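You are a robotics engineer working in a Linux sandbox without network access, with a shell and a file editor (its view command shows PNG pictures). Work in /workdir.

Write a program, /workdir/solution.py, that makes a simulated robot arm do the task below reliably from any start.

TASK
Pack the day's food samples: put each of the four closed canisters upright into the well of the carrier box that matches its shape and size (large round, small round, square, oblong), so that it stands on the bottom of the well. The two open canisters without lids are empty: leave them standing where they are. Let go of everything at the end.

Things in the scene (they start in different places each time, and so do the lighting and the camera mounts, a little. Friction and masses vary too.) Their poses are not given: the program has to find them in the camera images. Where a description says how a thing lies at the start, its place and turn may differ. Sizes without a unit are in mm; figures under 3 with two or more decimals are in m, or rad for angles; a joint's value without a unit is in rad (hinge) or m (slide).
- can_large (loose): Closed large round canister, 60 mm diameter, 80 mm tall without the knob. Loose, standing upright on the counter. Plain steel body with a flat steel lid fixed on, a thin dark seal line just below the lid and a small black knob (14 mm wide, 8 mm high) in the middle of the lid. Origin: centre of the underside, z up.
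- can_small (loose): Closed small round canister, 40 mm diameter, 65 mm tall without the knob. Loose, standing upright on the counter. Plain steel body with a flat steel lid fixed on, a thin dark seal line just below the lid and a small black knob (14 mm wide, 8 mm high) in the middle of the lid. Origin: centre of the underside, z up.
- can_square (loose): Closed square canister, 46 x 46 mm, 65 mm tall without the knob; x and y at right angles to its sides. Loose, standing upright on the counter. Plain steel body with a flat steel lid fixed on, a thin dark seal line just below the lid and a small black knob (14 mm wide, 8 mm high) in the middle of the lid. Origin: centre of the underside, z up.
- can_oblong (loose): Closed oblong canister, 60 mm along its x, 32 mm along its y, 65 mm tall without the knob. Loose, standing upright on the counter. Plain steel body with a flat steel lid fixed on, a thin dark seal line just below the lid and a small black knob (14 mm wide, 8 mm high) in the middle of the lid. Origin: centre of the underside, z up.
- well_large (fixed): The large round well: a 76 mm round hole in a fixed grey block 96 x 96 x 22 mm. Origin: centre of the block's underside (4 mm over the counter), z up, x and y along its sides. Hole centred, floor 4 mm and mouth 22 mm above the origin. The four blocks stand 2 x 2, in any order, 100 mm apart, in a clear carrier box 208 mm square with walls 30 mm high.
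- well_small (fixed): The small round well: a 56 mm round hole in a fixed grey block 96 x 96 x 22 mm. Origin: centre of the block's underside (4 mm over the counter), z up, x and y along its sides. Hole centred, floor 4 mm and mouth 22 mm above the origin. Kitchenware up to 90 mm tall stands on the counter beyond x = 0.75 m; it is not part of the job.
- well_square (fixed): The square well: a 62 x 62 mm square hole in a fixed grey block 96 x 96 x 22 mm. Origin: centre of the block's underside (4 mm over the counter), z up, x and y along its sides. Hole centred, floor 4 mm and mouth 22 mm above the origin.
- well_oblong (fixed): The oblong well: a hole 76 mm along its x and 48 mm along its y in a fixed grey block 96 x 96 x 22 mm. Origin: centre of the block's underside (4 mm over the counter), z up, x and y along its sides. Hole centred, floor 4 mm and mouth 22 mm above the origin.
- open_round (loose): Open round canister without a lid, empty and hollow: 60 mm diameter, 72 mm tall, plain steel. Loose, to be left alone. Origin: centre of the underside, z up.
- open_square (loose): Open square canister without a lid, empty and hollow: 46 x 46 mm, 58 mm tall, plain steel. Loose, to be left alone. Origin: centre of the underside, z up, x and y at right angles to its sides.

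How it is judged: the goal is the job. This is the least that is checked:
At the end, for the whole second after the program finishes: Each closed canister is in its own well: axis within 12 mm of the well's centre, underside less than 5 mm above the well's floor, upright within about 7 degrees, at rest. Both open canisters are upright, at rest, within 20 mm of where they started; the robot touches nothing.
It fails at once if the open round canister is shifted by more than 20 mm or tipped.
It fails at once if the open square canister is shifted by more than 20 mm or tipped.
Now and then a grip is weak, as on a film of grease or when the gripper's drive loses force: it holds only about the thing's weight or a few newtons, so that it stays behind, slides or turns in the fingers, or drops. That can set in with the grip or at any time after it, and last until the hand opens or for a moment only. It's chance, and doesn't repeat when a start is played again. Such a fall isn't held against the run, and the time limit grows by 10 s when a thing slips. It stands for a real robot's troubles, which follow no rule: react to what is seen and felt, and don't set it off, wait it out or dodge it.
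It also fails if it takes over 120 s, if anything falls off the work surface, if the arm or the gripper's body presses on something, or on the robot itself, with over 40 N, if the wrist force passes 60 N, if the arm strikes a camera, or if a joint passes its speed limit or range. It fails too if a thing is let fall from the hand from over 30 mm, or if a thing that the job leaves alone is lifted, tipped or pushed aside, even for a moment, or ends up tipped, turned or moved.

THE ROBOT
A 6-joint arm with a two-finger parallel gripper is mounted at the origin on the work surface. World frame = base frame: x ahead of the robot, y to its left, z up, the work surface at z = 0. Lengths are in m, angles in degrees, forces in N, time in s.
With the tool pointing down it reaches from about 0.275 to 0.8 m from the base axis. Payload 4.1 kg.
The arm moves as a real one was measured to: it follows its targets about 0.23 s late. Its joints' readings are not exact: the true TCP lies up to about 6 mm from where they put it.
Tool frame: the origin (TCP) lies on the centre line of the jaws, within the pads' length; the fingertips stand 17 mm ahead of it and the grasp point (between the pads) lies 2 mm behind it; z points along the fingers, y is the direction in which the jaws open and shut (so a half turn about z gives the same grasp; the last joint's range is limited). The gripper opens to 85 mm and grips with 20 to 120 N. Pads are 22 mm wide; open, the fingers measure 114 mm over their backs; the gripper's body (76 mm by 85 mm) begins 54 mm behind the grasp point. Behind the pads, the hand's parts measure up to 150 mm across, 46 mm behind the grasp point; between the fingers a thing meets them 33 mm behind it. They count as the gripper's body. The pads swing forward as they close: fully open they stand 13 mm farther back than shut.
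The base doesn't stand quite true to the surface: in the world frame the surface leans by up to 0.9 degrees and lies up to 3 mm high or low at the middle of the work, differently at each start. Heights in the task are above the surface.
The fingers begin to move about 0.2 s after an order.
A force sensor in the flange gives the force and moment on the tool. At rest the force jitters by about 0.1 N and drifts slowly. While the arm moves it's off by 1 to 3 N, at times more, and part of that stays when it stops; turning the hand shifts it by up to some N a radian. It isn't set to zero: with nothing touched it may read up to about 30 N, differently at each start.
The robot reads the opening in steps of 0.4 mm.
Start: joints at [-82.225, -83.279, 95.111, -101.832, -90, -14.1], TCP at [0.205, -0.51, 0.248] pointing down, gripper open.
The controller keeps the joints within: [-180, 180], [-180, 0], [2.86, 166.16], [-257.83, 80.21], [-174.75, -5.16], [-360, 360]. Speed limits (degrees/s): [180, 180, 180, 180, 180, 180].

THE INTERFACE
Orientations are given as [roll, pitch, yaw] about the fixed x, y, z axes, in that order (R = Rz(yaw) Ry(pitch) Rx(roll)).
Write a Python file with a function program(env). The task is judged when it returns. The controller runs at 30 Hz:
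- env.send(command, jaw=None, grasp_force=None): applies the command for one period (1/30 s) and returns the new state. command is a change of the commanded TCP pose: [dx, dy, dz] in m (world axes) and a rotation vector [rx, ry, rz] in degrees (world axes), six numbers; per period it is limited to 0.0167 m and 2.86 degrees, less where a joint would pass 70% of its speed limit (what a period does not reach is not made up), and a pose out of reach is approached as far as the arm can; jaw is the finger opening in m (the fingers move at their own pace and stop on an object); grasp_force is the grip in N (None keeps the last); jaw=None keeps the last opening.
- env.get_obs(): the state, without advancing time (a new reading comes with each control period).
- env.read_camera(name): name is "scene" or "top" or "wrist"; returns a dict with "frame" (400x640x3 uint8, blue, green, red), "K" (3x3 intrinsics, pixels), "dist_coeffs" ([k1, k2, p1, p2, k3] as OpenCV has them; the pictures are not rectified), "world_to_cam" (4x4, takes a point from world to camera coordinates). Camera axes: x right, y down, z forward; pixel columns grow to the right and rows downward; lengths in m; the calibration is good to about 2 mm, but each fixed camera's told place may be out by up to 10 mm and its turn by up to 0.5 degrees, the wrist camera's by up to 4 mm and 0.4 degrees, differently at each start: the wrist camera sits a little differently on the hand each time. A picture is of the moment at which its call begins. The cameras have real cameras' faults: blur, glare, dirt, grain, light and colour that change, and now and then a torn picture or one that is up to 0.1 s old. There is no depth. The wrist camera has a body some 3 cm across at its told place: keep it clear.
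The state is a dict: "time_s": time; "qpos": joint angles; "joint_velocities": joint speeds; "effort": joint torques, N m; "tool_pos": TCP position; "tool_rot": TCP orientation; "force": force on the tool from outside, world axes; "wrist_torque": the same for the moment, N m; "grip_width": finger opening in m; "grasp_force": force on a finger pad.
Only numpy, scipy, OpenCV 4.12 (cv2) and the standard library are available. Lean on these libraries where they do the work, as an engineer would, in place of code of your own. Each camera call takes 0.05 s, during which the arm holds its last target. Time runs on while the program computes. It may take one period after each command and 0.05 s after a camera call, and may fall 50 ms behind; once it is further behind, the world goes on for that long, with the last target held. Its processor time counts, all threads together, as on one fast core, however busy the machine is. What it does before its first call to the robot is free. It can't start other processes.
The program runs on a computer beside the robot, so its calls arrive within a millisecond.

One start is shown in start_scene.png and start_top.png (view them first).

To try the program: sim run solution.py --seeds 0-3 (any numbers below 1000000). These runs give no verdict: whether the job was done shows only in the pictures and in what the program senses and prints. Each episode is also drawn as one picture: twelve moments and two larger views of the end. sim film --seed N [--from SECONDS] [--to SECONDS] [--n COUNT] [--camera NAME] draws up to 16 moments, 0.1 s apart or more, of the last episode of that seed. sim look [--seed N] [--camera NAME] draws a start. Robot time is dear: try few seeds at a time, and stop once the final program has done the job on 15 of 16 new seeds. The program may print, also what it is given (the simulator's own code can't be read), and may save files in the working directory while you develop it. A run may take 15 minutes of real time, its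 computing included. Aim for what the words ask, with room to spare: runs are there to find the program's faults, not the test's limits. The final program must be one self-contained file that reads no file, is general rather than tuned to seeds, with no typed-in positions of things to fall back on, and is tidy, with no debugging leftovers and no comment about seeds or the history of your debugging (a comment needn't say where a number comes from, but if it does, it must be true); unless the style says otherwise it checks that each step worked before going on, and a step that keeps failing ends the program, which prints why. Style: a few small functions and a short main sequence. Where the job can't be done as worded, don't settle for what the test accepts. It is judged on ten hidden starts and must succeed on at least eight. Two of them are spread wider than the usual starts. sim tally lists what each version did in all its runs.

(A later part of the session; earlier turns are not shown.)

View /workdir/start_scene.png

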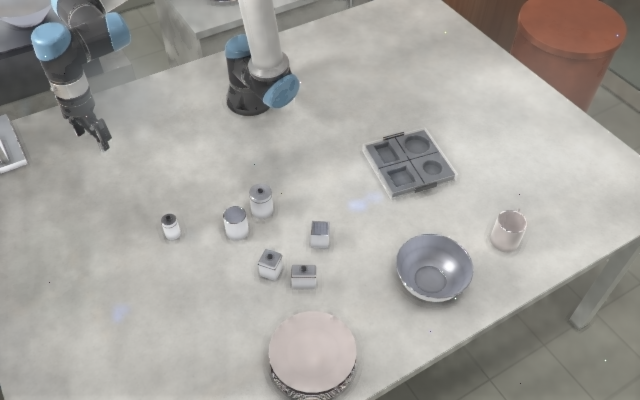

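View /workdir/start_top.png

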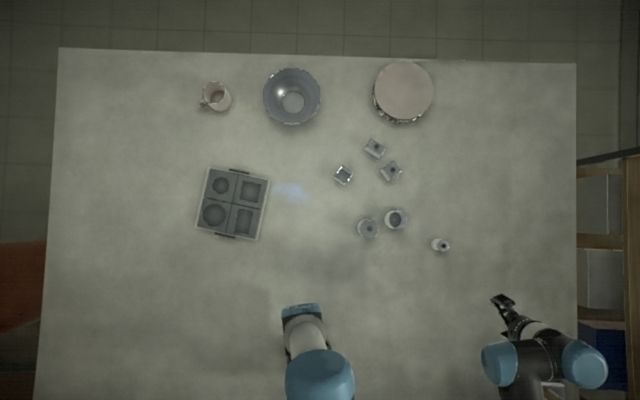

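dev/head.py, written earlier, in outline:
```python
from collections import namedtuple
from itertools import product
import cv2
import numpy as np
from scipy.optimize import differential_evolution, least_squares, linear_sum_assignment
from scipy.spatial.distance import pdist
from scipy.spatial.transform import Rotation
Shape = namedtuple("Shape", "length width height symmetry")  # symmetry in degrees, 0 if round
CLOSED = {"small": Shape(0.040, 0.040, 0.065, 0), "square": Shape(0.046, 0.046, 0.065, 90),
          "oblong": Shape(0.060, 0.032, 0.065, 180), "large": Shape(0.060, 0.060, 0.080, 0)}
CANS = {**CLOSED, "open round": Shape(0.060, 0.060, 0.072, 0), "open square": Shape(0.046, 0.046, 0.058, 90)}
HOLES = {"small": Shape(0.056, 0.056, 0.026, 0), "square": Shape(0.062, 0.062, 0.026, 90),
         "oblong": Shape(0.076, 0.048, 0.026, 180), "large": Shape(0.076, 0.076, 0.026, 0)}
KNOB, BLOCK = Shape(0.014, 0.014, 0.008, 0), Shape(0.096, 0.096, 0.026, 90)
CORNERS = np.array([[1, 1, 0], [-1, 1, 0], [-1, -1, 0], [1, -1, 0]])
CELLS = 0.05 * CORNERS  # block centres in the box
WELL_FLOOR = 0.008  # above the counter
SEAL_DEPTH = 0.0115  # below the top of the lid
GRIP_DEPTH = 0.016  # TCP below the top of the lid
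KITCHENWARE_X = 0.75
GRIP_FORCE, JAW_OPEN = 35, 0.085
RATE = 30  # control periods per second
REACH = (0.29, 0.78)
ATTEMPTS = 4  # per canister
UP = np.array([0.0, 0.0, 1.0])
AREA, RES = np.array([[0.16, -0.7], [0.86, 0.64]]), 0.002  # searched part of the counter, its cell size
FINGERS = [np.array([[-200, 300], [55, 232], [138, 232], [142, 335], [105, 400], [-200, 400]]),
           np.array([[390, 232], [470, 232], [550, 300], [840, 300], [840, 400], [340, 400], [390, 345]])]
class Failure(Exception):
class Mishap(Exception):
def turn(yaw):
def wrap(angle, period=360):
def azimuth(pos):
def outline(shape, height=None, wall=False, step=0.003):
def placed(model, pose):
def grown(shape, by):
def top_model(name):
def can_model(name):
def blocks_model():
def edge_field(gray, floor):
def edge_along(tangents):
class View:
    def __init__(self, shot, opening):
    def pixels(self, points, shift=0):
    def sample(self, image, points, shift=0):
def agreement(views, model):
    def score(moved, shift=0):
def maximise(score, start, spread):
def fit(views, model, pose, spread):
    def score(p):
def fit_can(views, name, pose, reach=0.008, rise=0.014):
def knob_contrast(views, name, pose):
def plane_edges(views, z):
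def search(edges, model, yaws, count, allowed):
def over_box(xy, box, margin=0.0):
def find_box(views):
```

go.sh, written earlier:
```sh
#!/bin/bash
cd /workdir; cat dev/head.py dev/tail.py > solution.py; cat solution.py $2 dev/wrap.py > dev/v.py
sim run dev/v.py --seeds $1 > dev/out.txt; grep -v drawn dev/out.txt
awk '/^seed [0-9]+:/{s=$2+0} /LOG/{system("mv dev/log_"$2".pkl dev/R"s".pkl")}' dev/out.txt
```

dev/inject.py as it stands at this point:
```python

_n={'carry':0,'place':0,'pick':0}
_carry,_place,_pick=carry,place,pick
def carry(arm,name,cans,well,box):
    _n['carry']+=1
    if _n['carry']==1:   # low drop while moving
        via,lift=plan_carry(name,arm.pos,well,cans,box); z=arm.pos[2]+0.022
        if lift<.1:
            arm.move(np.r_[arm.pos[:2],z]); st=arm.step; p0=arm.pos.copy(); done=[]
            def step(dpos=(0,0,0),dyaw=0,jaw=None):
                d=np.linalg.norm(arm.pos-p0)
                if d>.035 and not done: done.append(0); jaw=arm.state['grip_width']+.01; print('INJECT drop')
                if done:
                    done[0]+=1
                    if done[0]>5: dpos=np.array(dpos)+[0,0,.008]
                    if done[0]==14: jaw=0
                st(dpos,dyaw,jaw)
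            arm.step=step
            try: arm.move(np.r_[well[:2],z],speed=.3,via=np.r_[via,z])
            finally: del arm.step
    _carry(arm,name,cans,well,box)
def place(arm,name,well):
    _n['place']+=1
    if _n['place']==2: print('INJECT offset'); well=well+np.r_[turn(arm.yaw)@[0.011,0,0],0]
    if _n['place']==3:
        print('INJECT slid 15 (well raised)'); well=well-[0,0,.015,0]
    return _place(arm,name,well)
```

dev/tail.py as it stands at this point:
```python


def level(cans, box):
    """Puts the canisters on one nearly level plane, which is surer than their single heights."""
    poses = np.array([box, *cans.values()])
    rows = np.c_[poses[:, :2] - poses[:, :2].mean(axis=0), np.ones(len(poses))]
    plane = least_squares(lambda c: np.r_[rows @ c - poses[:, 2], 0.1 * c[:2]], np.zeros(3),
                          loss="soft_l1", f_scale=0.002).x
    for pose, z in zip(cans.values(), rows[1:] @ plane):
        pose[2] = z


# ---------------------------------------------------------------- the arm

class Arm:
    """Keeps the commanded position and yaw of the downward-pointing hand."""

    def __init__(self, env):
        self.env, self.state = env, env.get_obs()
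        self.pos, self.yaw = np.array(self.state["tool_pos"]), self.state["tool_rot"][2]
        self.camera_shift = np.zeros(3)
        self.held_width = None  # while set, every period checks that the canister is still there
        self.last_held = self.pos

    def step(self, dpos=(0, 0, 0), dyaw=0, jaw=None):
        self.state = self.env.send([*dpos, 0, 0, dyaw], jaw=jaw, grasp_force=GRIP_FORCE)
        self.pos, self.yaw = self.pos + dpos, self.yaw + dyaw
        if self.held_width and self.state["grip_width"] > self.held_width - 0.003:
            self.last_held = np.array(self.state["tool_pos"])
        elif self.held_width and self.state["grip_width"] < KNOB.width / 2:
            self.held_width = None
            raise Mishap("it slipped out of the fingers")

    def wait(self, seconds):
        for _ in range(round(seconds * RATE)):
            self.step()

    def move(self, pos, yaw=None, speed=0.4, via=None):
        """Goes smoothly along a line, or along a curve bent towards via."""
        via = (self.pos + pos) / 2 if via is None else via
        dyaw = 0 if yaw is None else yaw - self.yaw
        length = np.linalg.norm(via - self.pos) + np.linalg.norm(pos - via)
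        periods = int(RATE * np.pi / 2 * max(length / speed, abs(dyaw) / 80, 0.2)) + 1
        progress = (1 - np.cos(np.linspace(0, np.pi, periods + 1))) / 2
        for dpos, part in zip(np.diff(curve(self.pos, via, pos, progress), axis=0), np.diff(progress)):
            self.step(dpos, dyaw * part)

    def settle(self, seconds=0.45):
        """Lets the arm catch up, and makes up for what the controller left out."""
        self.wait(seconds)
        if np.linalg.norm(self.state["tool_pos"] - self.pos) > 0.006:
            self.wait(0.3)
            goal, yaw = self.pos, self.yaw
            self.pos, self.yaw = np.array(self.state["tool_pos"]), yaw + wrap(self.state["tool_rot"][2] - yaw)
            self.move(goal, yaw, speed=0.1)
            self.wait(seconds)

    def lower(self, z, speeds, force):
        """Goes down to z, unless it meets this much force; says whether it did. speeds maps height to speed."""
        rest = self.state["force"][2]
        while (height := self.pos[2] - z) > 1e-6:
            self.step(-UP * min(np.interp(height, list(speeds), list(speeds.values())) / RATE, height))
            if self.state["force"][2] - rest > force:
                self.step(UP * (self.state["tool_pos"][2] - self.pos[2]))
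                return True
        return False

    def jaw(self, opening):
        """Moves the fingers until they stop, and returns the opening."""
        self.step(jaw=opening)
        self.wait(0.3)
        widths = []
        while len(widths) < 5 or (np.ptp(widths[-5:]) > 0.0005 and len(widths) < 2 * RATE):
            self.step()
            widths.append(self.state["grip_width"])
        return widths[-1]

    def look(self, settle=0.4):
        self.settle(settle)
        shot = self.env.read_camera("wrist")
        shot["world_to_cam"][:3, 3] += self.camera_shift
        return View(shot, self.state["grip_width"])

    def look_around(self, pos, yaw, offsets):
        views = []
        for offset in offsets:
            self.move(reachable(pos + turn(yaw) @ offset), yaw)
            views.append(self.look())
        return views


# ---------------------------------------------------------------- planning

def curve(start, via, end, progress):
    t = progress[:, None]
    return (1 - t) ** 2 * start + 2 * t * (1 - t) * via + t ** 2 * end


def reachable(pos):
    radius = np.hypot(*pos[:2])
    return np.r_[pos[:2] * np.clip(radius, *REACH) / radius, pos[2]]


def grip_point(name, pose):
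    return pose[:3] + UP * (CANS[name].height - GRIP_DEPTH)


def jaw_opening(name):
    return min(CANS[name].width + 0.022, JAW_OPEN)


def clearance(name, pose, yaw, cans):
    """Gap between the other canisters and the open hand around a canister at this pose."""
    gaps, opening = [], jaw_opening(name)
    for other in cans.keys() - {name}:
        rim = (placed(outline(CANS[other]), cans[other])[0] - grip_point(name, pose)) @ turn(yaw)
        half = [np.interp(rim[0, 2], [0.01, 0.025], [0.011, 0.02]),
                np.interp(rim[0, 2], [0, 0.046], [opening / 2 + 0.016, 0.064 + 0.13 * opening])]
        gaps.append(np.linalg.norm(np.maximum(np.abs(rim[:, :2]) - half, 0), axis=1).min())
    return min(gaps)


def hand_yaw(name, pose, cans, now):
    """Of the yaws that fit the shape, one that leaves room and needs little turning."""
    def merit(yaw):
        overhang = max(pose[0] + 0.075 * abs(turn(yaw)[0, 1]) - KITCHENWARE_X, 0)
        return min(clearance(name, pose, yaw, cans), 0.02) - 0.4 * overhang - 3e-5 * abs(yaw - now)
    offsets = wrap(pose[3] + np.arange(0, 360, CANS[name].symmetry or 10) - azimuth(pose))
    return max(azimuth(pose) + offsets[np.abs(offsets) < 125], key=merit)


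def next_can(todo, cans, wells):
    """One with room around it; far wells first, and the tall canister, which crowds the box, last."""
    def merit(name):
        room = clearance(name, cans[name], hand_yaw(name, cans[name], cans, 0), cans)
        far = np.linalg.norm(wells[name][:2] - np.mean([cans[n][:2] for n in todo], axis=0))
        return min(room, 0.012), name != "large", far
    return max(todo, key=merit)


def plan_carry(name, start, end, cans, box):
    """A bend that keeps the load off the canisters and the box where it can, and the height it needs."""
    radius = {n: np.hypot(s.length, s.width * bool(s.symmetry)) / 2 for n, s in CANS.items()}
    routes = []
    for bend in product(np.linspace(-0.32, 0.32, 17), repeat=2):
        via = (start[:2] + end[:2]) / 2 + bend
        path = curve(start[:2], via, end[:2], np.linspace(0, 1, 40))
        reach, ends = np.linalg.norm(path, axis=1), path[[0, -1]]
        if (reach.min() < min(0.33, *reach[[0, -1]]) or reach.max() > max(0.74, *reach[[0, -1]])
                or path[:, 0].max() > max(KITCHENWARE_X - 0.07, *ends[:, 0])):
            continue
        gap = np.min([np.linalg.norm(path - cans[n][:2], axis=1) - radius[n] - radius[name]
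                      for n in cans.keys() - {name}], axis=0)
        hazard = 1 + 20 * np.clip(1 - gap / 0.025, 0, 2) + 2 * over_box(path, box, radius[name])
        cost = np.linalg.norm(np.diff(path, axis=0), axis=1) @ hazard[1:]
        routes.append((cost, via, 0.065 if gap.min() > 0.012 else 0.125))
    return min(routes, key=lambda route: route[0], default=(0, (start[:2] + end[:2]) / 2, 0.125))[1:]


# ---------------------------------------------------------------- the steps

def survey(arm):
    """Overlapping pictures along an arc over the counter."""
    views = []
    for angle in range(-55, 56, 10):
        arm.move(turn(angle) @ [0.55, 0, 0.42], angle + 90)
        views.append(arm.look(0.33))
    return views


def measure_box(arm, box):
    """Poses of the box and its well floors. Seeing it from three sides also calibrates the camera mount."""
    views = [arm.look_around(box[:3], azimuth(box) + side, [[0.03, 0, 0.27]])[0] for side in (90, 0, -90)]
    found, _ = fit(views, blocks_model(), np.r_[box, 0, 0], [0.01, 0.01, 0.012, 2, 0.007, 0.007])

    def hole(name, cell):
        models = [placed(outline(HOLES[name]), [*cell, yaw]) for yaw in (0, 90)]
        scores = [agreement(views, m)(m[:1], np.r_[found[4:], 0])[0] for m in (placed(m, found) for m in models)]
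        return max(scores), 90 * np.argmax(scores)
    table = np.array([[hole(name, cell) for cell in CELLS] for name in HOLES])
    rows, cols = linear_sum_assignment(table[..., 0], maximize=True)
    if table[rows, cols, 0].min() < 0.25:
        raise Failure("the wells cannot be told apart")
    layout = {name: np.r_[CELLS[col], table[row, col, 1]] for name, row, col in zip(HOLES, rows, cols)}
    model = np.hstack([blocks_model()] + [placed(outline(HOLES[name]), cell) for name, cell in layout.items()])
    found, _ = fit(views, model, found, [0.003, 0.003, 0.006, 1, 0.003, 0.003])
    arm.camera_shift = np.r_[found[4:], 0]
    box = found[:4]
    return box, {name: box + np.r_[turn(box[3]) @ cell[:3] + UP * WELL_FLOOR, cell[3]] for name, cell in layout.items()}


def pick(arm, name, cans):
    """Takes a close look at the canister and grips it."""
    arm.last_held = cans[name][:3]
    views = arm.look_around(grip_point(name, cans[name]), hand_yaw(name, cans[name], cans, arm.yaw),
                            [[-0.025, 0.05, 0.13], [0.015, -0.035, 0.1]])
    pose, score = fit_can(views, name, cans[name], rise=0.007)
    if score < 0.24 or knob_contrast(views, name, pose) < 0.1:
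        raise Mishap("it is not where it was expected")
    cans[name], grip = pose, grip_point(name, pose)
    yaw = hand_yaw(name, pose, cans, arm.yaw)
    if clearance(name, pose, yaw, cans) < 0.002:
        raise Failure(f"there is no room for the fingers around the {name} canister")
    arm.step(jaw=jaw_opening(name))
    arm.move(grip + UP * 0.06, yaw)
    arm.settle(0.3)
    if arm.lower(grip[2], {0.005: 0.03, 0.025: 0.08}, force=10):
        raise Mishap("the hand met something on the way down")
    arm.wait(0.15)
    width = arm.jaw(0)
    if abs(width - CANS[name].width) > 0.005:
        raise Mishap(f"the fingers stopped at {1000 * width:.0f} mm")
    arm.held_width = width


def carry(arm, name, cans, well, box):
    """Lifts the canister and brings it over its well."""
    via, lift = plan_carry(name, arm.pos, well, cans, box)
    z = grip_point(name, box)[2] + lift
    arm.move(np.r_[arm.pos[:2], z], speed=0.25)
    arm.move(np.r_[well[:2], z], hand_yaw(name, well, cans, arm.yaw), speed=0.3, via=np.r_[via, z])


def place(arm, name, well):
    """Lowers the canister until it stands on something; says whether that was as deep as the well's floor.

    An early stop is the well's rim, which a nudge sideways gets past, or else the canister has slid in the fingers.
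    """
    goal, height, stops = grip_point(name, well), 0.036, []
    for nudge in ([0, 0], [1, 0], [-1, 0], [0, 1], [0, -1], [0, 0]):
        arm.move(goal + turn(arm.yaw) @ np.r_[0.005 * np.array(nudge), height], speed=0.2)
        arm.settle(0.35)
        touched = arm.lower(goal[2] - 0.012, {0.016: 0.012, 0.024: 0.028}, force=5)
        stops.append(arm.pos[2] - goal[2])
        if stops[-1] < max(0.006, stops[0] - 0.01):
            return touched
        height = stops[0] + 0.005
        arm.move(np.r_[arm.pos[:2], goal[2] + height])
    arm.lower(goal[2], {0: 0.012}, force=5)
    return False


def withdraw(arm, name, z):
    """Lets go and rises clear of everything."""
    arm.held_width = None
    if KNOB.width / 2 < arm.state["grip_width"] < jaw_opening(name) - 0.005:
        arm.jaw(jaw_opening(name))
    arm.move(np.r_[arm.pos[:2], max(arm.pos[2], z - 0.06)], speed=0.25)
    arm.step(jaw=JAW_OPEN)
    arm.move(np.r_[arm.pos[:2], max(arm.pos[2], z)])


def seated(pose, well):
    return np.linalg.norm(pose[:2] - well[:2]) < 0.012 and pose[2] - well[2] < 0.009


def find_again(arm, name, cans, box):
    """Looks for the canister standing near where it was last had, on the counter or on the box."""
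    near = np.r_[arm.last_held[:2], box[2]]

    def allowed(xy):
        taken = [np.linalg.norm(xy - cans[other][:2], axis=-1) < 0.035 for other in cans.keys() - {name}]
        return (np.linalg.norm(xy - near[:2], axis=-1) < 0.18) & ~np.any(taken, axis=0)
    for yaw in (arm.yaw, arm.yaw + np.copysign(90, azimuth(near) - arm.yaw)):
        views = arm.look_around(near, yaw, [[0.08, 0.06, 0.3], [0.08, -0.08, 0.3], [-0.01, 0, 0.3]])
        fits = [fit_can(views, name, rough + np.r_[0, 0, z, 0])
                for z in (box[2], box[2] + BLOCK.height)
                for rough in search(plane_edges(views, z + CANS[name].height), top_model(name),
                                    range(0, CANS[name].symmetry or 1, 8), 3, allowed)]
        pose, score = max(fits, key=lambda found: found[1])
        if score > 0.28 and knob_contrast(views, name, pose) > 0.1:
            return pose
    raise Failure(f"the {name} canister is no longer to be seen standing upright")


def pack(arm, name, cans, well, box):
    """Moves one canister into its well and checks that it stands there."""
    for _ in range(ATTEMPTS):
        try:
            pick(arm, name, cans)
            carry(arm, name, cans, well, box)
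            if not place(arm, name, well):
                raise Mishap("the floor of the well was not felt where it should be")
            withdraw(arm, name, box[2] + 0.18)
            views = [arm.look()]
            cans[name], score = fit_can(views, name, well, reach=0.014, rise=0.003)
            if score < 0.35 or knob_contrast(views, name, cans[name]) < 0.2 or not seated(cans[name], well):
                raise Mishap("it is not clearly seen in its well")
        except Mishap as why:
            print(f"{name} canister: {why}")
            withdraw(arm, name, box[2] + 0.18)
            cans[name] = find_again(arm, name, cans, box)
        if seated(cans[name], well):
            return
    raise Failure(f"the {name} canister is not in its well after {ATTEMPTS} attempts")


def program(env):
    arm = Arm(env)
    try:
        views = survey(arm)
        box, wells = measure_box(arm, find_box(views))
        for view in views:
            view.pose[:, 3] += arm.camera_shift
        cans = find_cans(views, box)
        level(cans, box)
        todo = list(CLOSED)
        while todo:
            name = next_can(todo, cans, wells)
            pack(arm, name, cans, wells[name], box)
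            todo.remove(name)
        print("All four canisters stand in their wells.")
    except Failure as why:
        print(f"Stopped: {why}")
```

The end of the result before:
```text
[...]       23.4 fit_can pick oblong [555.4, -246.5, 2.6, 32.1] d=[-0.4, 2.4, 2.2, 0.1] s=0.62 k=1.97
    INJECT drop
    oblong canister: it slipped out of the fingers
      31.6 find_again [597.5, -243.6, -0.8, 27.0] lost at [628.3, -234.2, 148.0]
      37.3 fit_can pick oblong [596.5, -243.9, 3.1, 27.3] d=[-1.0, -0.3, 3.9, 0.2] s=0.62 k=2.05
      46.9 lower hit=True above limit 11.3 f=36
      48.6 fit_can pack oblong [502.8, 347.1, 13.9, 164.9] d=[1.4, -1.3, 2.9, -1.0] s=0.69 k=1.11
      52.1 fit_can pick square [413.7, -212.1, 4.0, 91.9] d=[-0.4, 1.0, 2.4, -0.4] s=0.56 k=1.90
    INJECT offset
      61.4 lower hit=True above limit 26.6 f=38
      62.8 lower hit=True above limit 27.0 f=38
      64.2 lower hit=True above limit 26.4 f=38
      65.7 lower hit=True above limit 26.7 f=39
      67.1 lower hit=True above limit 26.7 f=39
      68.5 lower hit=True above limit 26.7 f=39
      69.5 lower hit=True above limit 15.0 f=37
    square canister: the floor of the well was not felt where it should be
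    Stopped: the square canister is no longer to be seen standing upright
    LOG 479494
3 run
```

```bash
cd /workdir/dev; python3 - <<'E'
import pickle,numpy as np
S,l=pickle.load(open('R32.pkl','rb')); F=np.array([o['force'] for o in l]); i=np.argmax(np.linalg.norm(F-np.median(F,0),axis=1)); 
for o in l[i-8:i+5]: print(round(o['time_s'],2),(o['force']-np.median(F,0)).round(1),(o['tool_pos']*1e3).round(1),(o['cmd'][:3]*1e3).round(1))
s=open('tail.py').read()
a=s.index('def place('); b=s.index('def withdraw')
s=s[:a]+'''def set_down(arm, name, pose):
    """Lowers the canister, which may have slid in the fingers, until it is felt to stand; returns how early."""
    goal = grip_point(name, pose)
    arm.move(goal + UP * 0.036, speed=0.2)
    arm.settle(0.35)
    arm.lower(goal[2] - 0.012, {0.016: 0.012, 0.024: 0.022}, force=5)
    return arm.pos[2] - goal[2]


def place(arm, name, cans, well, box):
    """Stands the canister in its well. If it catches on the rim, it is taken back for a new grip."""
    carry(arm, name, cans, well, box)
    if set_down(arm, name, well) < 0.007:
        return
    views = [arm.look()]
    on_floor, on_rim = (fit_can(views, name, np.r_[well[:2], z, arm.yaw], reach=0.005, rise=0.005)[1]
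                        for z in (well[2], box[2] + BLOCK.height))
    if on_floor < max(on_rim, 0.22):
        carry(arm, name, cans, cans[name], box)
        set_down(arm, name, cans[name])
        raise Mishap("it did not go into its well and was put back")


'''+s[b:]
s=s.replace('''            carry(arm, name, cans, well, box)
            if not place(arm, name, well):
                raise Mishap("the floor of the well was not felt where it should be")
''','''            place(arm, name, cans, well, box)
''')
s=s.replace('''def carry(arm, name, cans, well, box):
    """Lifts the canister and brings it over its well."""
    via, lift = plan_carry(name, arm.pos, well, cans, box)''','''def carry(arm, name, cans, goal, box):
    """Lifts the canister and brings it over the goal pose."""
    via, lift = plan_carry(name, arm.pos, goal, cans, box)''').replace("arm.move(np.r_[well[:2], z], hand_yaw(name, well, cans","arm.move(np.r_[goal[:2], z], hand_yaw(name, goal, cans")
open('tail.py','w').write(s)
E
cat > inject.py <<'E'

_n=[0]
_sd=set_down
def set_down(arm,name,pose):
    _n[0]+=1
    if _n[0]==1: print('INJECT offset'); pose=pose+np.r_[turn(arm.yaw)@[0.011,0,0],0]
    return _sd(arm,name,pose)
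_pick=pick; _m=[0]
def pick(arm,name,cans):
    _pick(arm,name,cans); _m[0]+=1
    if _m[0] in (3,4):
        d={3:.017,4:.010}[_m[0]]; print('INJECT shallow',d); w=arm.held_width; arm.held_width=None
        arm.jaw(jaw_opening(name)); arm.move(arm.pos+UP*d); arm.wait(.2); arm.held_width=arm.jaw(0)
E
./go.sh 31-33 dev/inject.py | cut -c1-200
```

```text
63.92 [ 0.5 -0.2 -2.4] [470.6 344.1  81.1] [-0.  -0.  -0.9]
63.96 [ 0.6 -0.4 -2.5] [470.6 344.1  80.3] [-0.  -0.  -0.9]
63.99 [ 1.1 -0.2 -2.4] [470.6 344.1  79.4] [-0.  -0.  -0.9]
64.03 [ 1.  -0.1 -2. ] [470.6 344.1  78.5] [-0.  -0.  -0.9]
64.06 [ 1.  -0.3 -1.6] [470.6 344.1  77.6] [-0.  -0.  -0.9]
64.09 [ 0.3  0.1 -1.3] [470.6 344.1  76.7] [-0.  -0.  -0.8]
64.12 [-8.6 -3.2 23.9] [470.8 344.1  76.2] [-0.  -0.  -0.7]
64.16 [-13.1  -4.3  34. ] [471.1 344.3  76. ] [0. 0. 6.]
64.19 [-15.3  -5.1  41.5] [471.3 344.5  75.9] [0.  0.  0.3]
64.22 [-13.3  -4.5  36.1] [471.4 344.6  76. ] [-0.   0.   0.7]
64.26 [-9.7 -2.8 27.4] [471.4 344.6  76.1] [ 0.  -0.   1.2]
64.29 [-5.4 -0.9 18.1] [471.3 344.6  76.2] [0.  0.  1.4]
64.33 [-0.1  1.6  7.6] [471.3 344.6  76.4] [-0.  -0.   1.6]
seed 31: ran (42.52 s, 4.93 s of it while the program computed)
  peaks (forces smoothed over 0.04 s; joint_speed as a share of its limit): {'wrist_N': 21.49, 'joint_speed': 0.41}
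  printed:
      18.4 measure_box box [643.1, 55.9, 7.0, 88.2] -> [640.1, 51.1, 8.7, 88.4] shift [5.0, -3.4, 0.0]
      18.4 find_cans small [673.4, -180.4, 9.4, 0.0] 0.42 k1.4; square [494.7, -206.2, 0.8, 41.9] 0.47 k2.2; oblong [516.5, -382.9, 0.2, 93.1] 0.44 k2.1; large [437.2, -442.7, 1.7, 0.0] 0.41 k1.9; ope
      23.7 fit_can pick small [673.8, -181.9, 7.9, 0.0] d=[0.4, -1.4, 0.3, 0.0] s=0.39 k=1.29
    INJECT offset
      29.9 lower hit=True above limit 28.4 f=37
      32.1 fit_can pack small [601.2, 92.9, 13.8, 178.4] d=[9.7, -9.6, -2.9, 0.0] s=0.17 k=-0.23
    small canister: it is not clearly seen in its well
    Stopped: the small canister is no longer to be seen standing upright
    LOG 417318
seed 32: ran (80.73 s, 3.7 s of it while the program computed)
  peaks (forces smoothed over 0.04 s; joint_speed as a share of its limit): {'wrist_N': 35.21, 'joint_speed': 0.41}
  printed:
      17.1 measure_box box [400.4, 306.9, 5.2, 79.7] -> [401.8, 305.6, 4.9, 79.8] shift [-0.3, -1.5, 0.0]
      17.1 find_cans small [455.0, -214.1, -0.5, 0.0] 0.48 k1.9; square [599.1, -70.8, 5.3, 25.0] 0.55 k2.1; oblong [425.5, -425.7, 2.9, 115.7] 0.57 k1.8; large [546.5, -336.4, 6.8, 0.0] 0.53 k1.8; op
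      23.6 fit_can pick oblong [426.5, -424.2, 4.7, 115.1] d=[1.0, 1.5, 3.1, -0.6] s=0.60 k=1.17
    INJECT offset
      32.5 lower hit=True above limit 28.5 f=39
      34.7 fit_can pack oblong [353.8, 363.5, 15.8, 171.9] d=[-7.7, -0.3, 2.9, 2.1] s=0.50 k=1.81
      37.8 fit_can pick square [599.7, -70.0, 7.2, 25.1] d=[0.6, 0.8, 4.1, 0.1] s=0.59 k=1.54
      46.3 lower hit=True above limit 13.7 f=40
      48.0 fit_can pack square [460.5, 344.5, 15.4, 80.2] d=[0.6, -1.5, 2.5, 0.4] s=0.65 k=1.56
      51.4 fit_can pick small [456.2, -213.6, 4.8, 0.0] d=[1.2, 0.5, 2.3, 0.0] s=0.43 k=1.12
    INJECT shallow 0.017
      60.6 lower hit=True above limit 28.6 f=38
      62.7 fit_can pack small [442.8, 247.1, 13.8, 79.8] d=[0.6, -0.4, 1.0, 0.0] s=0.49 k=1.97
      66.2 fit_can pick large [547.2, -336.4, 8.9, 0.0] d=[0.7, 0.0, 7.0, 0.0] s=0.51 k=1.72
    INJECT shallow 0.01
      77.1 lower hit=True above limit 23.1 f=41
      79.3 fit_can pack large [343.3, 264.8, 13.1, 169.8] d=[-0.4, -0.5, 0.2, 0.0] s=0.51 k=1.82
    All four canisters stand in their wells.
    LOG 696996
seed 33: ran (84.75 s, 3.85 s of it while the program computed)
  peaks (forces smoothed over 0.04 s; joint_speed as a share of its limit): {'wrist_N': 24.1, 'joint_speed': 0.41}
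  printed:
      17.4 measure_box box [535.7, 292.2, -1.2, 76.0] -> [537.7, 287.7, 3.2, 75.9] shift [0.3, -6.0, 0.0]
      17.4 find_cans small [494.7, -366.1, 0.1, 0.0] 0.44 k2.1; square [413.9, -213.2, 0.6, 92.4] 0.54 k2.1; oblong [555.7, -249.0, 1.2, 32.4] 0.50 k2.0; large [334.5, -378.7, 4.3, 0.0] 0.50 k1.6; ope
      23.5 fit_can pick oblong [555.5, -246.5, 2.4, 31.8] d=[-0.2, 2.5, 1.9, -0.6] s=0.60 k=2.00
    INJECT offset
      33.3 lower hit=True above limit 25.1 f=39
      35.5 fit_can pack oblong [493.7, 349.7, 14.1, 165.6] d=[-7.7, 1.2, 3.0, -0.3] s=0.47 k=1.57
      39.0 fit_can pick square [413.6, -212.2, 4.3, 91.5] d=[-0.3, 1.1, 2.9, -0.9] s=0.56 k=1.94
      48.8 lower hit=True above limit 11.3 f=39
      50.5 fit_can pack square [599.6, 322.4, 14.1, 166.5] d=[1.3, -1.6, 2.9, 0.7] s=0.68 k=1.10
      54.5 fit_can pick small [494.9, -365.0, 6.4, 0.0] d=[0.2, 1.2, 5.9, 0.0] s=0.53 k=1.85
    INJECT shallow 0.017
      65.1 lower hit=True above limit 29.2 f=37
      67.3 fit_can pack small [575.0, 225.6, 13.7, 75.9] d=[1.1, -1.4, 2.5, 0.0] s=0.56 k=1.44
      71.2 fit_can pick large [334.8, -378.9, 7.8, 0.0] d=[0.3, -0.2, 6.5, 0.0] s=0.51 k=1.66
    INJECT shallow 0.01
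      81.2 lower hit=True above limit 23.4 f=40
      83.3 fit_can pack large [476.8, 249.7, 11.2, 75.9] d=[-0.2, -1.7, 0.0, 0.0] s=0.54 k=1.61
    All four canisters stand in their wells.
    LOG 479494
3 run
```

```bash
cd /workdir/dev; cat > t8.py <<'E'
import head,pickle,re
from head import *
np.set_printoptions(precision=1,suppress=True)
for s,t,n,bz,off in [(31,29.9,'small',8.7,11),(32,32.5,'oblong',4.9,11),(33,33.3,'oblong',3.2,11),(32,60.6,'small',4.9,0),(32,77.1,'large',4.9,0),(33,65.1,'small',3.2,0),(33,81.2,'large',3.2,0)]:
    S,l=pickle.load(open(f'R{s}.pkl','rb')); x=min(S,key=lambda x:abs(x['obs']['time_s']-t-.5)); o=x['obs']
    V=[View(x,o['grip_width'])]; yaw=o['tool_rot'][2]; xy=o['tool_pos'][:2]-(turn(yaw)@[off/1e3,0,0])[:2]
    r=[fit_can(V,n,np.r_[xy,bz/1e3+z,yaw],reach=.016,rise=.005) for z in (.008,.026)]
    print(s,n,off,[(((p[:3]-np.r_[xy,bz/1e3])@turn(yaw)*1e3).round(1).tolist(),round(float(sc),2)) for p,sc in r])
E
python3 t8.py
```

```text
31 small 11 [([2.1, 2.4, 13.0], 0.36), ([10.0, 1.0, 24.2], 0.52)]
32 oblong 11 [([4.5, -1.3, 8.0], 0.45), ([8.5, -0.9, 25.2], 0.44)]
33 oblong 11 [([2.6, -1.1, 5.6], 0.39), ([8.5, -0.9, 22.9], 0.48)]
32 small 0 [([-0.0, -0.9, 9.5], 0.5), ([7.2, -2.1, 21.0], 0.41)]
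32 large 0 [([-1.1, -0.8, 7.6], 0.5), ([7.6, -4.3, 22.0], 0.37)]
33 small 0 [([-1.2, -1.1, 6.8], 0.55), ([8.2, -2.6, 22.4], 0.45)]
33 large 0 [([-0.4, -0.9, 7.4], 0.52), ([8.6, -3.7, 22.4], 0.42)]
```

```bash
cd /workdir/dev; sed -i 's/reach=0.005, rise=0.005/reach=0.016, rise=0.005/; s/if on_floor < max(on_rim, 0.22):/if on_floor < max(on_rim + 0.04, 0.22):/; s/{0.016: 0.012, 0.024: 0.022}/{0.016: 0.012, 0.024: 0.017}/' tail.py; ./go.sh 31-32 dev/inject.py | cut -c1-160; cat ../solution.py | sed -n '225,520p'
```

```text
seed 31: ran (99.09 s, 4.47 s of it while the program computed)
  peaks (forces smoothed over 0.04 s; joint_speed as a share of its limit): {'wrist_N': 14.54, 'joint_speed': 0.49}
  printed:
      18.3 measure_box box [643.1, 55.9, 7.0, 88.2] -> [640.1, 51.2, 8.8, 88.5] shift [5.1, -3.4, 0.0]
      18.3 find_cans small [673.3, -180.4, 9.8, 0.0] 0.42 k1.4; square [494.5, -206.8, -0.2, 42.7] 0.47 k2.2; oblong [516.4, -383.0, -0.2, 93.1] 0.44 k2.1; larg
      23.3 fit_can pick small [673.8, -181.8, 8.1, 0.0] d=[0.6, -1.5, 0.4, 0.0] s=0.39 k=1.28
    INJECT offset
      29.8 lower hit=True above limit 28.7 f=37
      35.4 lower hit=True above limit 12.3 f=37
    small canister: it did not go into its well and was put back
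      39.7 find_again [674.1, -181.9, 4.8, 0.0] lost at [674.1, -181.9, 57.4]
      41.8 fit_can pick small [674.6, -181.5, 7.7, 0.0] d=[0.5, 0.4, 2.9, 0.0] s=0.38 k=1.34
      49.6 lower hit=True above limit 10.7 f=37
      51.3 fit_can pack small [592.5, 101.0, 19.6, 178.5] d=[1.0, -1.5, 2.8, 0.0] s=0.51 k=1.73
      54.0 fit_can pick square [494.6, -205.4, 1.8, 43.2] d=[0.1, 1.4, -3.1, 0.5] s=0.37 k=1.17
    INJECT shallow 0.017
      63.4 lower hit=True above limit 28.0 f=40
      65.6 fit_can pack square [688.6, 0.4, 19.7, 90.1] d=[-0.2, 0.5, 2.9, 1.7] s=0.53 k=1.88
      68.8 fit_can pick large [436.5, -440.6, 2.4, 0.0] d=[-0.7, 1.9, 0.4, 0.0] s=0.39 k=1.34
    INJECT shallow 0.01
      80.0 lower hit=True above limit 20.1 f=41
      82.2 fit_can pack large [588.8, 2.5, 14.6, 178.5] d=[0.0, -0.1, -2.2, 0.0] s=0.42 k=1.55
      85.2 fit_can pick oblong [516.6, -379.0, -0.1, 93.0] d=[0.2, 4.0, -3.7, -0.0] s=0.41 k=1.14
      95.9 lower hit=True above limit 9.2 f=36
      97.6 fit_can pack oblong [690.8, 100.8, 13.8, 178.7] d=[-0.6, 0.9, -3.0, 0.2] s=0.66 k=2.05
    All four canisters stand in their wells.
    LOG 417318
seed 32: ran (107.56 s, 4.97 s of it while the program computed)
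  peaks (forces smoothed over 0.04 s; joint_speed as a share of its limit): {'wrist_N': 21.42, 'joint_speed': 0.41}
  printed:
      17.2 measure_box box [400.4, 306.9, 5.2, 79.7] -> [401.9, 305.6, 5.3, 79.7] shift [-0.4, -1.6, 0.0]
      17.2 find_cans small [454.9, -214.3, -0.7, 0.0] 0.48 k1.9; square [599.2, -70.7, 5.6, 25.5] 0.55 k2.1; oblong [425.6, -426.1, 2.7, 115.8] 0.57 k1.8; large
      23.8 fit_can pick oblong [426.3, -424.2, 5.2, 115.1] d=[0.8, 1.9, 3.9, -0.8] s=0.61 k=1.15
    INJECT offset
      33.0 lower hit=True above limit 28.8 f=38
      41.5 lower hit=True above limit 12.2 f=37
    oblong canister: it did not go into its well and was put back
      45.9 find_again [426.2, -424.8, 3.7, 114.6] lost at [426.4, -424.4, 54.4]
      48.6 fit_can pick oblong [425.7, -424.5, 4.6, 114.7] d=[-0.4, 0.3, 0.9, 0.1] s=0.60 k=1.17
      59.2 lower hit=True above limit 10.1 f=38
      60.9 fit_can pack oblong [362.3, 362.7, 14.5, 168.8] d=[0.7, -1.0, 1.2, -0.9] s=0.70 k=1.81
      64.0 fit_can pick square [599.8, -70.2, 7.4, 25.7] d=[0.6, 0.5, 4.1, 0.1] s=0.57 k=1.55
    INJECT shallow 0.017
      73.1 lower hit=True above limit 30.1 f=41
      75.3 fit_can pack square [460.3, 343.8, 16.0, 169.8] d=[0.3, -2.1, 2.7, 0.1] s=0.62 k=1.62
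      78.7 fit_can pick small [456.4, -213.3, 7.2, 0.0] d=[1.5, 1.0, 4.8, 0.0] s=0.46 k=1.12
    INJECT shallow 0.01
      88.4 lower hit=True above limit 23.8 f=37
      90.6 fit_can pack small [442.5, 246.5, 13.8, 169.7] d=[0.4, -0.9, 0.5, 0.0] s=0.50 k=1.96
      94.1 fit_can pick large [547.0, -336.6, 8.8, 0.0] d=[0.4, 0.2, 7.0, 0.0] s=0.51 k=1.72
     104.5 lower hit=True above limit 13.0 f=42
     106.1 fit_can pack large [344.2, 263.8, 13.1, 79.7] d=[0.5, -1.5, -0.2, 0.0] s=0.50 k=1.81
    All four canisters stand in their wells.
    LOG 696996
2 run
        row, col = np.unravel_index(best.argmax(), best.shape)
        poses.append(np.r_[places[row, col], 0, yaws[np.argmax([s[row, col] for s in scores])]])
        best[np.linalg.norm(places - places[row, col], axis=-1) < 0.04] = 0
    return poses


def over_box(xy, box, margin=0.0):
    return np.abs((xy - box[:2]) @ turn(box[3])[:2, :2]).max(axis=-1) < 0.104 + margin


def find_box(views):
    rough, = search(plane_edges(views, BLOCK.height), blocks_model(), range(0, 90, 3), 1, lambda xy: True)
    box, score = fit(views, blocks_model(), rough, [0.008, 0.008, 0.014, 3])
    if score < 0.3:
        raise Failure("the carrier box is not to be seen")
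    return box


def find_cans(views, box):
    """The best set of six separate canisters; knobs and heights tell the closed ones from the open ones."""
    options = []
    for name, shape in CANS.items():
        rough = search(plane_edges(views, shape.height), top_model(name), range(0, shape.symmetry or 1, 8), 4,
                       lambda xy: (xy[..., 0] < KITCHENWARE_X + 0.02) & ~over_box(xy, box))
        fits = [fit_can(views, name, pose) for pose in rough]
        knob = 0.3 if name in CLOSED else -0.3
        options.append([np.r_[pose, score, knob * np.tanh(max(knob_contrast(views, name, pose), 0))]
                        for pose, score in fits])
    sets = [c for c in map(np.array, product(*options)) if pdist(c[:, :2]).min() > 0.055]
    best = max(sets, key=lambda c: c[:, 4:].sum() - 5 * np.abs(c[:, 2] - np.median(c[:, 2])).sum(), default=None)
    if best is None or best[:, 4].min() < 0.22:
        raise Failure("not all six canisters are to be seen")
    return dict(zip(CANS, best[:, :4]))


def level(cans, box):
    """Puts the canisters on one nearly level plane, which is surer than their single heights."""
    poses = np.array([box, *cans.values()])
    rows = np.c_[poses[:, :2] - poses[:, :2].mean(axis=0), np.ones(len(poses))]
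    plane = least_squares(lambda c: np.r_[rows @ c - poses[:, 2], 0.1 * c[:2]], np.zeros(3),
                          loss="soft_l1", f_scale=0.002).x
    for pose, z in zip(cans.values(), rows[1:] @ plane):
        pose[2] = z


# ---------------------------------------------------------------- the arm

class Arm:
    """Keeps the commanded position and yaw of the downward-pointing hand."""

    def __init__(self, env):
        self.env, self.state = env, env.get_obs()
        self.pos, self.yaw = np.array(self.state["tool_pos"]), self.state["tool_rot"][2]
        self.camera_shift = np.zeros(3)
        self.held_width = None  # while set, every period checks that the canister is still there
        self.last_held = self.pos

    def step(self, dpos=(0, 0, 0), dyaw=0, jaw=None):
        self.state = self.env.send([*dpos, 0, 0, dyaw], jaw=jaw, grasp_force=GRIP_FORCE)
        self.pos, self.yaw = self.pos + dpos, self.yaw + dyaw
        if self.held_width and self.state["grip_width"] > self.held_width - 0.003:
            self.last_held = np.array(self.state["tool_pos"])
        elif self.held_width and self.state["grip_width"] < KNOB.width / 2:
            self.held_width = None
            raise Mishap("it slipped out of the fingers")

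    def wait(self, seconds):
        for _ in range(round(seconds * RATE)):
            self.step()

    def move(self, pos, yaw=None, speed=0.4, via=None):
        """Goes smoothly along a line, or along a curve bent towards via."""
        via = (self.pos + pos) / 2 if via is None else via
        dyaw = 0 if yaw is None else yaw - self.yaw
        length = np.linalg.norm(via - self.pos) + np.linalg.norm(pos - via)
        periods = int(RATE * np.pi / 2 * max(length / speed, abs(dyaw) / 80, 0.2)) + 1
        progress = (1 - np.cos(np.linspace(0, np.pi, periods + 1))) / 2
        for dpos, part in zip(np.diff(curve(self.pos, via, pos, progress), axis=0), np.diff(progress)):
            self.step(dpos, dyaw * part)

    def settle(self, seconds=0.45):
        """Lets the arm catch up, and makes up for what the controller left out."""
        self.wait(seconds)
        if np.linalg.norm(self.state["tool_pos"] - self.pos) > 0.006:
            self.wait(0.3)
            goal, yaw = self.pos, self.yaw
            self.pos, self.yaw = np.array(self.state["tool_pos"]), yaw + wrap(self.state["tool_rot"][2] - yaw)
            self.move(goal, yaw, speed=0.1)
            self.wait(seconds)

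    def lower(self, z, speeds, force):
        """Goes down to z, unless it meets this much force; says whether it did. speeds maps height to speed."""
        rest = self.state["force"][2]
        while (height := self.pos[2] - z) > 1e-6:
            self.step(-UP * min(np.interp(height, list(speeds), list(speeds.values())) / RATE, height))
            if self.state["force"][2] - rest > force:
                self.step(UP * (self.state["tool_pos"][2] - self.pos[2]))
                return True
        return False

    def jaw(self, opening):
        """Moves the fingers until they stop, and returns the opening."""
        self.step(jaw=opening)
        self.wait(0.3)
        widths = []
        while len(widths) < 5 or (np.ptp(widths[-5:]) > 0.0005 and len(widths) < 2 * RATE):
            self.step()
            widths.append(self.state["grip_width"])
        return widths[-1]

    def look(self, settle=0.4):
        self.settle(settle)
        shot = self.env.read_camera("wrist")
        shot["world_to_cam"][:3, 3] += self.camera_shift
        return View(shot, self.state["grip_width"])

    def look_around(self, pos, yaw, offsets):
        views = []
        for offset in offsets:
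            self.move(reachable(pos + turn(yaw) @ offset), yaw)
            views.append(self.look())
        return views


# ---------------------------------------------------------------- planning

def curve(start, via, end, progress):
    t = progress[:, None]
    return (1 - t) ** 2 * start + 2 * t * (1 - t) * via + t ** 2 * end


def reachable(pos):
    radius = np.hypot(*pos[:2])
    return np.r_[pos[:2] * np.clip(radius, *REACH) / radius, pos[2]]


def grip_point(name, pose):
    return pose[:3] + UP * (CANS[name].height - GRIP_DEPTH)


def jaw_opening(name):
    return min(CANS[name].width + 0.022, JAW_OPEN)


def clearance(name, pose, yaw, cans):
    """Gap between the other canisters and the open hand around a canister at this pose."""
    gaps, opening = [], jaw_opening(name)
    for other in cans.keys() - {name}:
        rim = (placed(outline(CANS[other]), cans[other])[0] - grip_point(name, pose)) @ turn(yaw)
        half = [np.interp(rim[0, 2], [0.01, 0.025], [0.011, 0.02]),
                np.interp(rim[0, 2], [0, 0.046], [opening / 2 + 0.016, 0.064 + 0.13 * opening])]
        gaps.append(np.linalg.norm(np.maximum(np.abs(rim[:, :2]) - half, 0), axis=1).min())
    return min(gaps)


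def hand_yaw(name, pose, cans, now):
    """Of the yaws that fit the shape, one that leaves room and needs little turning."""
    def merit(yaw):
        overhang = max(pose[0] + 0.075 * abs(turn(yaw)[0, 1]) - KITCHENWARE_X, 0)
        return min(clearance(name, pose, yaw, cans), 0.02) - 0.4 * overhang - 3e-5 * abs(yaw - now)
    offsets = wrap(pose[3] + np.arange(0, 360, CANS[name].symmetry or 10) - azimuth(pose))
    return max(azimuth(pose) + offsets[np.abs(offsets) < 125], key=merit)


def next_can(todo, cans, wells):
    """One with room around it; far wells first, and the tall canister, which crowds the box, last."""
    def merit(name):
        room = clearance(name, cans[name], hand_yaw(name, cans[name], cans, 0), cans)
        far = np.linalg.norm(wells[name][:2] - np.mean([cans[n][:2] for n in todo], axis=0))
        return min(room, 0.012), name != "large", far
    return max(todo, key=merit)


def plan_carry(name, start, end, cans, box):
    """A bend that keeps the load off the canisters and the box where it can, and the height it needs."""
    radius = {n: np.hypot(s.length, s.width * bool(s.symmetry)) / 2 for n, s in CANS.items()}
    routes = []
    for bend in product(np.linspace(-0.32, 0.32, 17), repeat=2):
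        via = (start[:2] + end[:2]) / 2 + bend
        path = curve(start[:2], via, end[:2], np.linspace(0, 1, 40))
        reach, ends = np.linalg.norm(path, axis=1), path[[0, -1]]
        if (reach.min() < min(0.33, *reach[[0, -1]]) or reach.max() > max(0.74, *reach[[0, -1]])
                or path[:, 0].max() > max(KITCHENWARE_X - 0.07, *ends[:, 0])):
            continue
        gap = np.min([np.linalg.norm(path - cans[n][:2], axis=1) - radius[n] - radius[name]
                      for n in cans.keys() - {name}], axis=0)
        hazard = 1 + 20 * np.clip(1 - gap / 0.025, 0, 2) + 2 * over_box(path, box, radius[name])
        cost = np.linalg.norm(np.diff(path, axis=0), axis=1) @ hazard[1:]
        routes.append((cost, via, 0.065 if gap.min() > 0.012 else 0.125))
    return min(routes, key=lambda route: route[0], default=(0, (start[:2] + end[:2]) / 2, 0.125))[1:]


# ---------------------------------------------------------------- the steps

def survey(arm):
    """Overlapping pictures along an arc over the counter."""
    views = []
    for angle in range(-55, 56, 10):
        arm.move(turn(angle) @ [0.55, 0, 0.42], angle + 90)
        views.append(arm.look(0.33))
    return views


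def measure_box(arm, box):
    """Poses of the box and its well floors. Seeing it from three sides also calibrates the camera mount."""
    views = [arm.look_around(box[:3], azimuth(box) + side, [[0.03, 0, 0.27]])[0] for side in (90, 0, -90)]
    found, _ = fit(views, blocks_model(), np.r_[box, 0, 0], [0.01, 0.01, 0.012, 2, 0.007, 0.007])

    def hole(name, cell):
        models = [placed(outline(HOLES[name]), [*cell, yaw]) for yaw in (0, 90)]
        scores = [agreement(views, m)(m[:1], np.r_[found[4:], 0])[0] for m in (placed(m, found) for m in models)]
        return max(scores), 90 * np.argmax(scores)
    table = np.array([[hole(name, cell) for cell in CELLS] for name in HOLES])
    rows, cols = linear_sum_assignment(table[..., 0], maximize=True)
    if table[rows, cols, 0].min() < 0.25:
        raise Failure("the wells cannot be told apart")
    layout = {name: np.r_[CELLS[col], table[row, col, 1]] for name, row, col in zip(HOLES, rows, cols)}
    model = np.hstack([blocks_model()] + [placed(outline(HOLES[name]), cell) for name, cell in layout.items()])
    found, _ = fit(views, model, found, [0.003, 0.003, 0.006, 1, 0.003, 0.003])
    arm.camera_shift = np.r_[found[4:], 0]
    box = found[:4]
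    return box, {name: box + np.r_[turn(box[3]) @ cell[:3] + UP * WELL_FLOOR, cell[3]] for name, cell in layout.items()}


def pick(arm, name, cans):
    """Takes a close look at the canister and grips it."""
    arm.last_held = cans[name][:3]
    views = arm.look_around(grip_point(name, cans[name]), hand_yaw(name, cans[name], cans, arm.yaw),
                            [[-0.025, 0.05, 0.13], [0.015, -0.035, 0.1]])
    pose, score = fit_can(views, name, cans[name], rise=0.007)
    if score < 0.24 or knob_contrast(views, name, pose) < 0.1:
        raise Mishap("it is not where it was expected")
    cans[name], grip = pose, grip_point(name, pose)
    yaw = hand_yaw(name, pose, cans, arm.yaw)
    if clearance(name, pose, yaw, cans) < 0.002:
        raise Failure(f"there is no room for the fingers around the {name} canister")
    arm.step(jaw=jaw_opening(name))
    arm.move(grip + UP * 0.06, yaw)
    arm.settle(0.3)
    if arm.lower(grip[2], {0.005: 0.03, 0.025: 0.08}, force=10):
        raise Mishap("the hand met something on the way down")
    arm.wait(0.15)
    width = arm.jaw(0)
    if abs(width - CANS[name].width) > 0.005:
        raise Mishap(f"the fingers stopped at {1000 * width:.0f} mm")
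    arm.held_width = width


def carry(arm, name, cans, goal, box):
    """Lifts the canister and brings it over the goal pose."""
    via, lift = plan_carry(name, arm.pos, goal, cans, box)
    z = grip_point(name, box)[2] + lift
    arm.move(np.r_[arm.pos[:2], z], speed=0.25)
    arm.move(np.r_[goal[:2], z], hand_yaw(name, goal, cans, arm.yaw), speed=0.3, via=np.r_[via, z])


def set_down(arm, name, pose):
    """Lowers the canister, which may have slid in the fingers, until it is felt to stand; returns how early."""
    goal = grip_point(name, pose)
    arm.move(goal + UP * 0.036, speed=0.2)
    arm.settle(0.35)
    arm.lower(goal[2] - 0.012, {0.016: 0.012, 0.024: 0.017}, force=5)
    return arm.pos[2] - goal[2]


def place(arm, name, cans, well, box):
    """Stands the canister in its well. If it catches on the rim, it is taken back for a new grip."""
    carry(arm, name, cans, well, box)
    if set_down(arm, name, well) < 0.007:
        return
    views = [arm.look()]
    on_floor, on_rim = (fit_can(views, name, np.r_[well[:2], z, arm.yaw], reach=0.016, rise=0.005)[1]
                        for z in (well[2], box[2] + BLOCK.height))
    if on_floor < max(on_rim + 0.04, 0.22):
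        carry(arm, name, cans, cans[name], box)
        set_down(arm, name, cans[name])
        raise Mishap("it did not go into its well and was put back")


def withdraw(arm, name, z):
    """Lets go and rises clear of everything."""
    arm.held_width = None
    if KNOB.width / 2 < arm.state["grip_width"] < jaw_opening(name) - 0.005:
        arm.jaw(jaw_opening(name))
    arm.move(np.r_[arm.pos[:2], max(arm.pos[2], z - 0.06)], speed=0.25)
    arm.step(jaw=JAW_OPEN)
    arm.move(np.r_[arm.pos[:2], max(arm.pos[2], z)])


def seated(pose, well):
    return np.linalg.norm(pose[:2] - well[:2]) < 0.012 and pose[2] - well[2] < 0.009


def find_again(arm, name, cans, box):
    """Looks for the canister standing near where it was last had, on the counter or on the box."""
    near = np.r_[arm.last_held[:2], box[2]]
```

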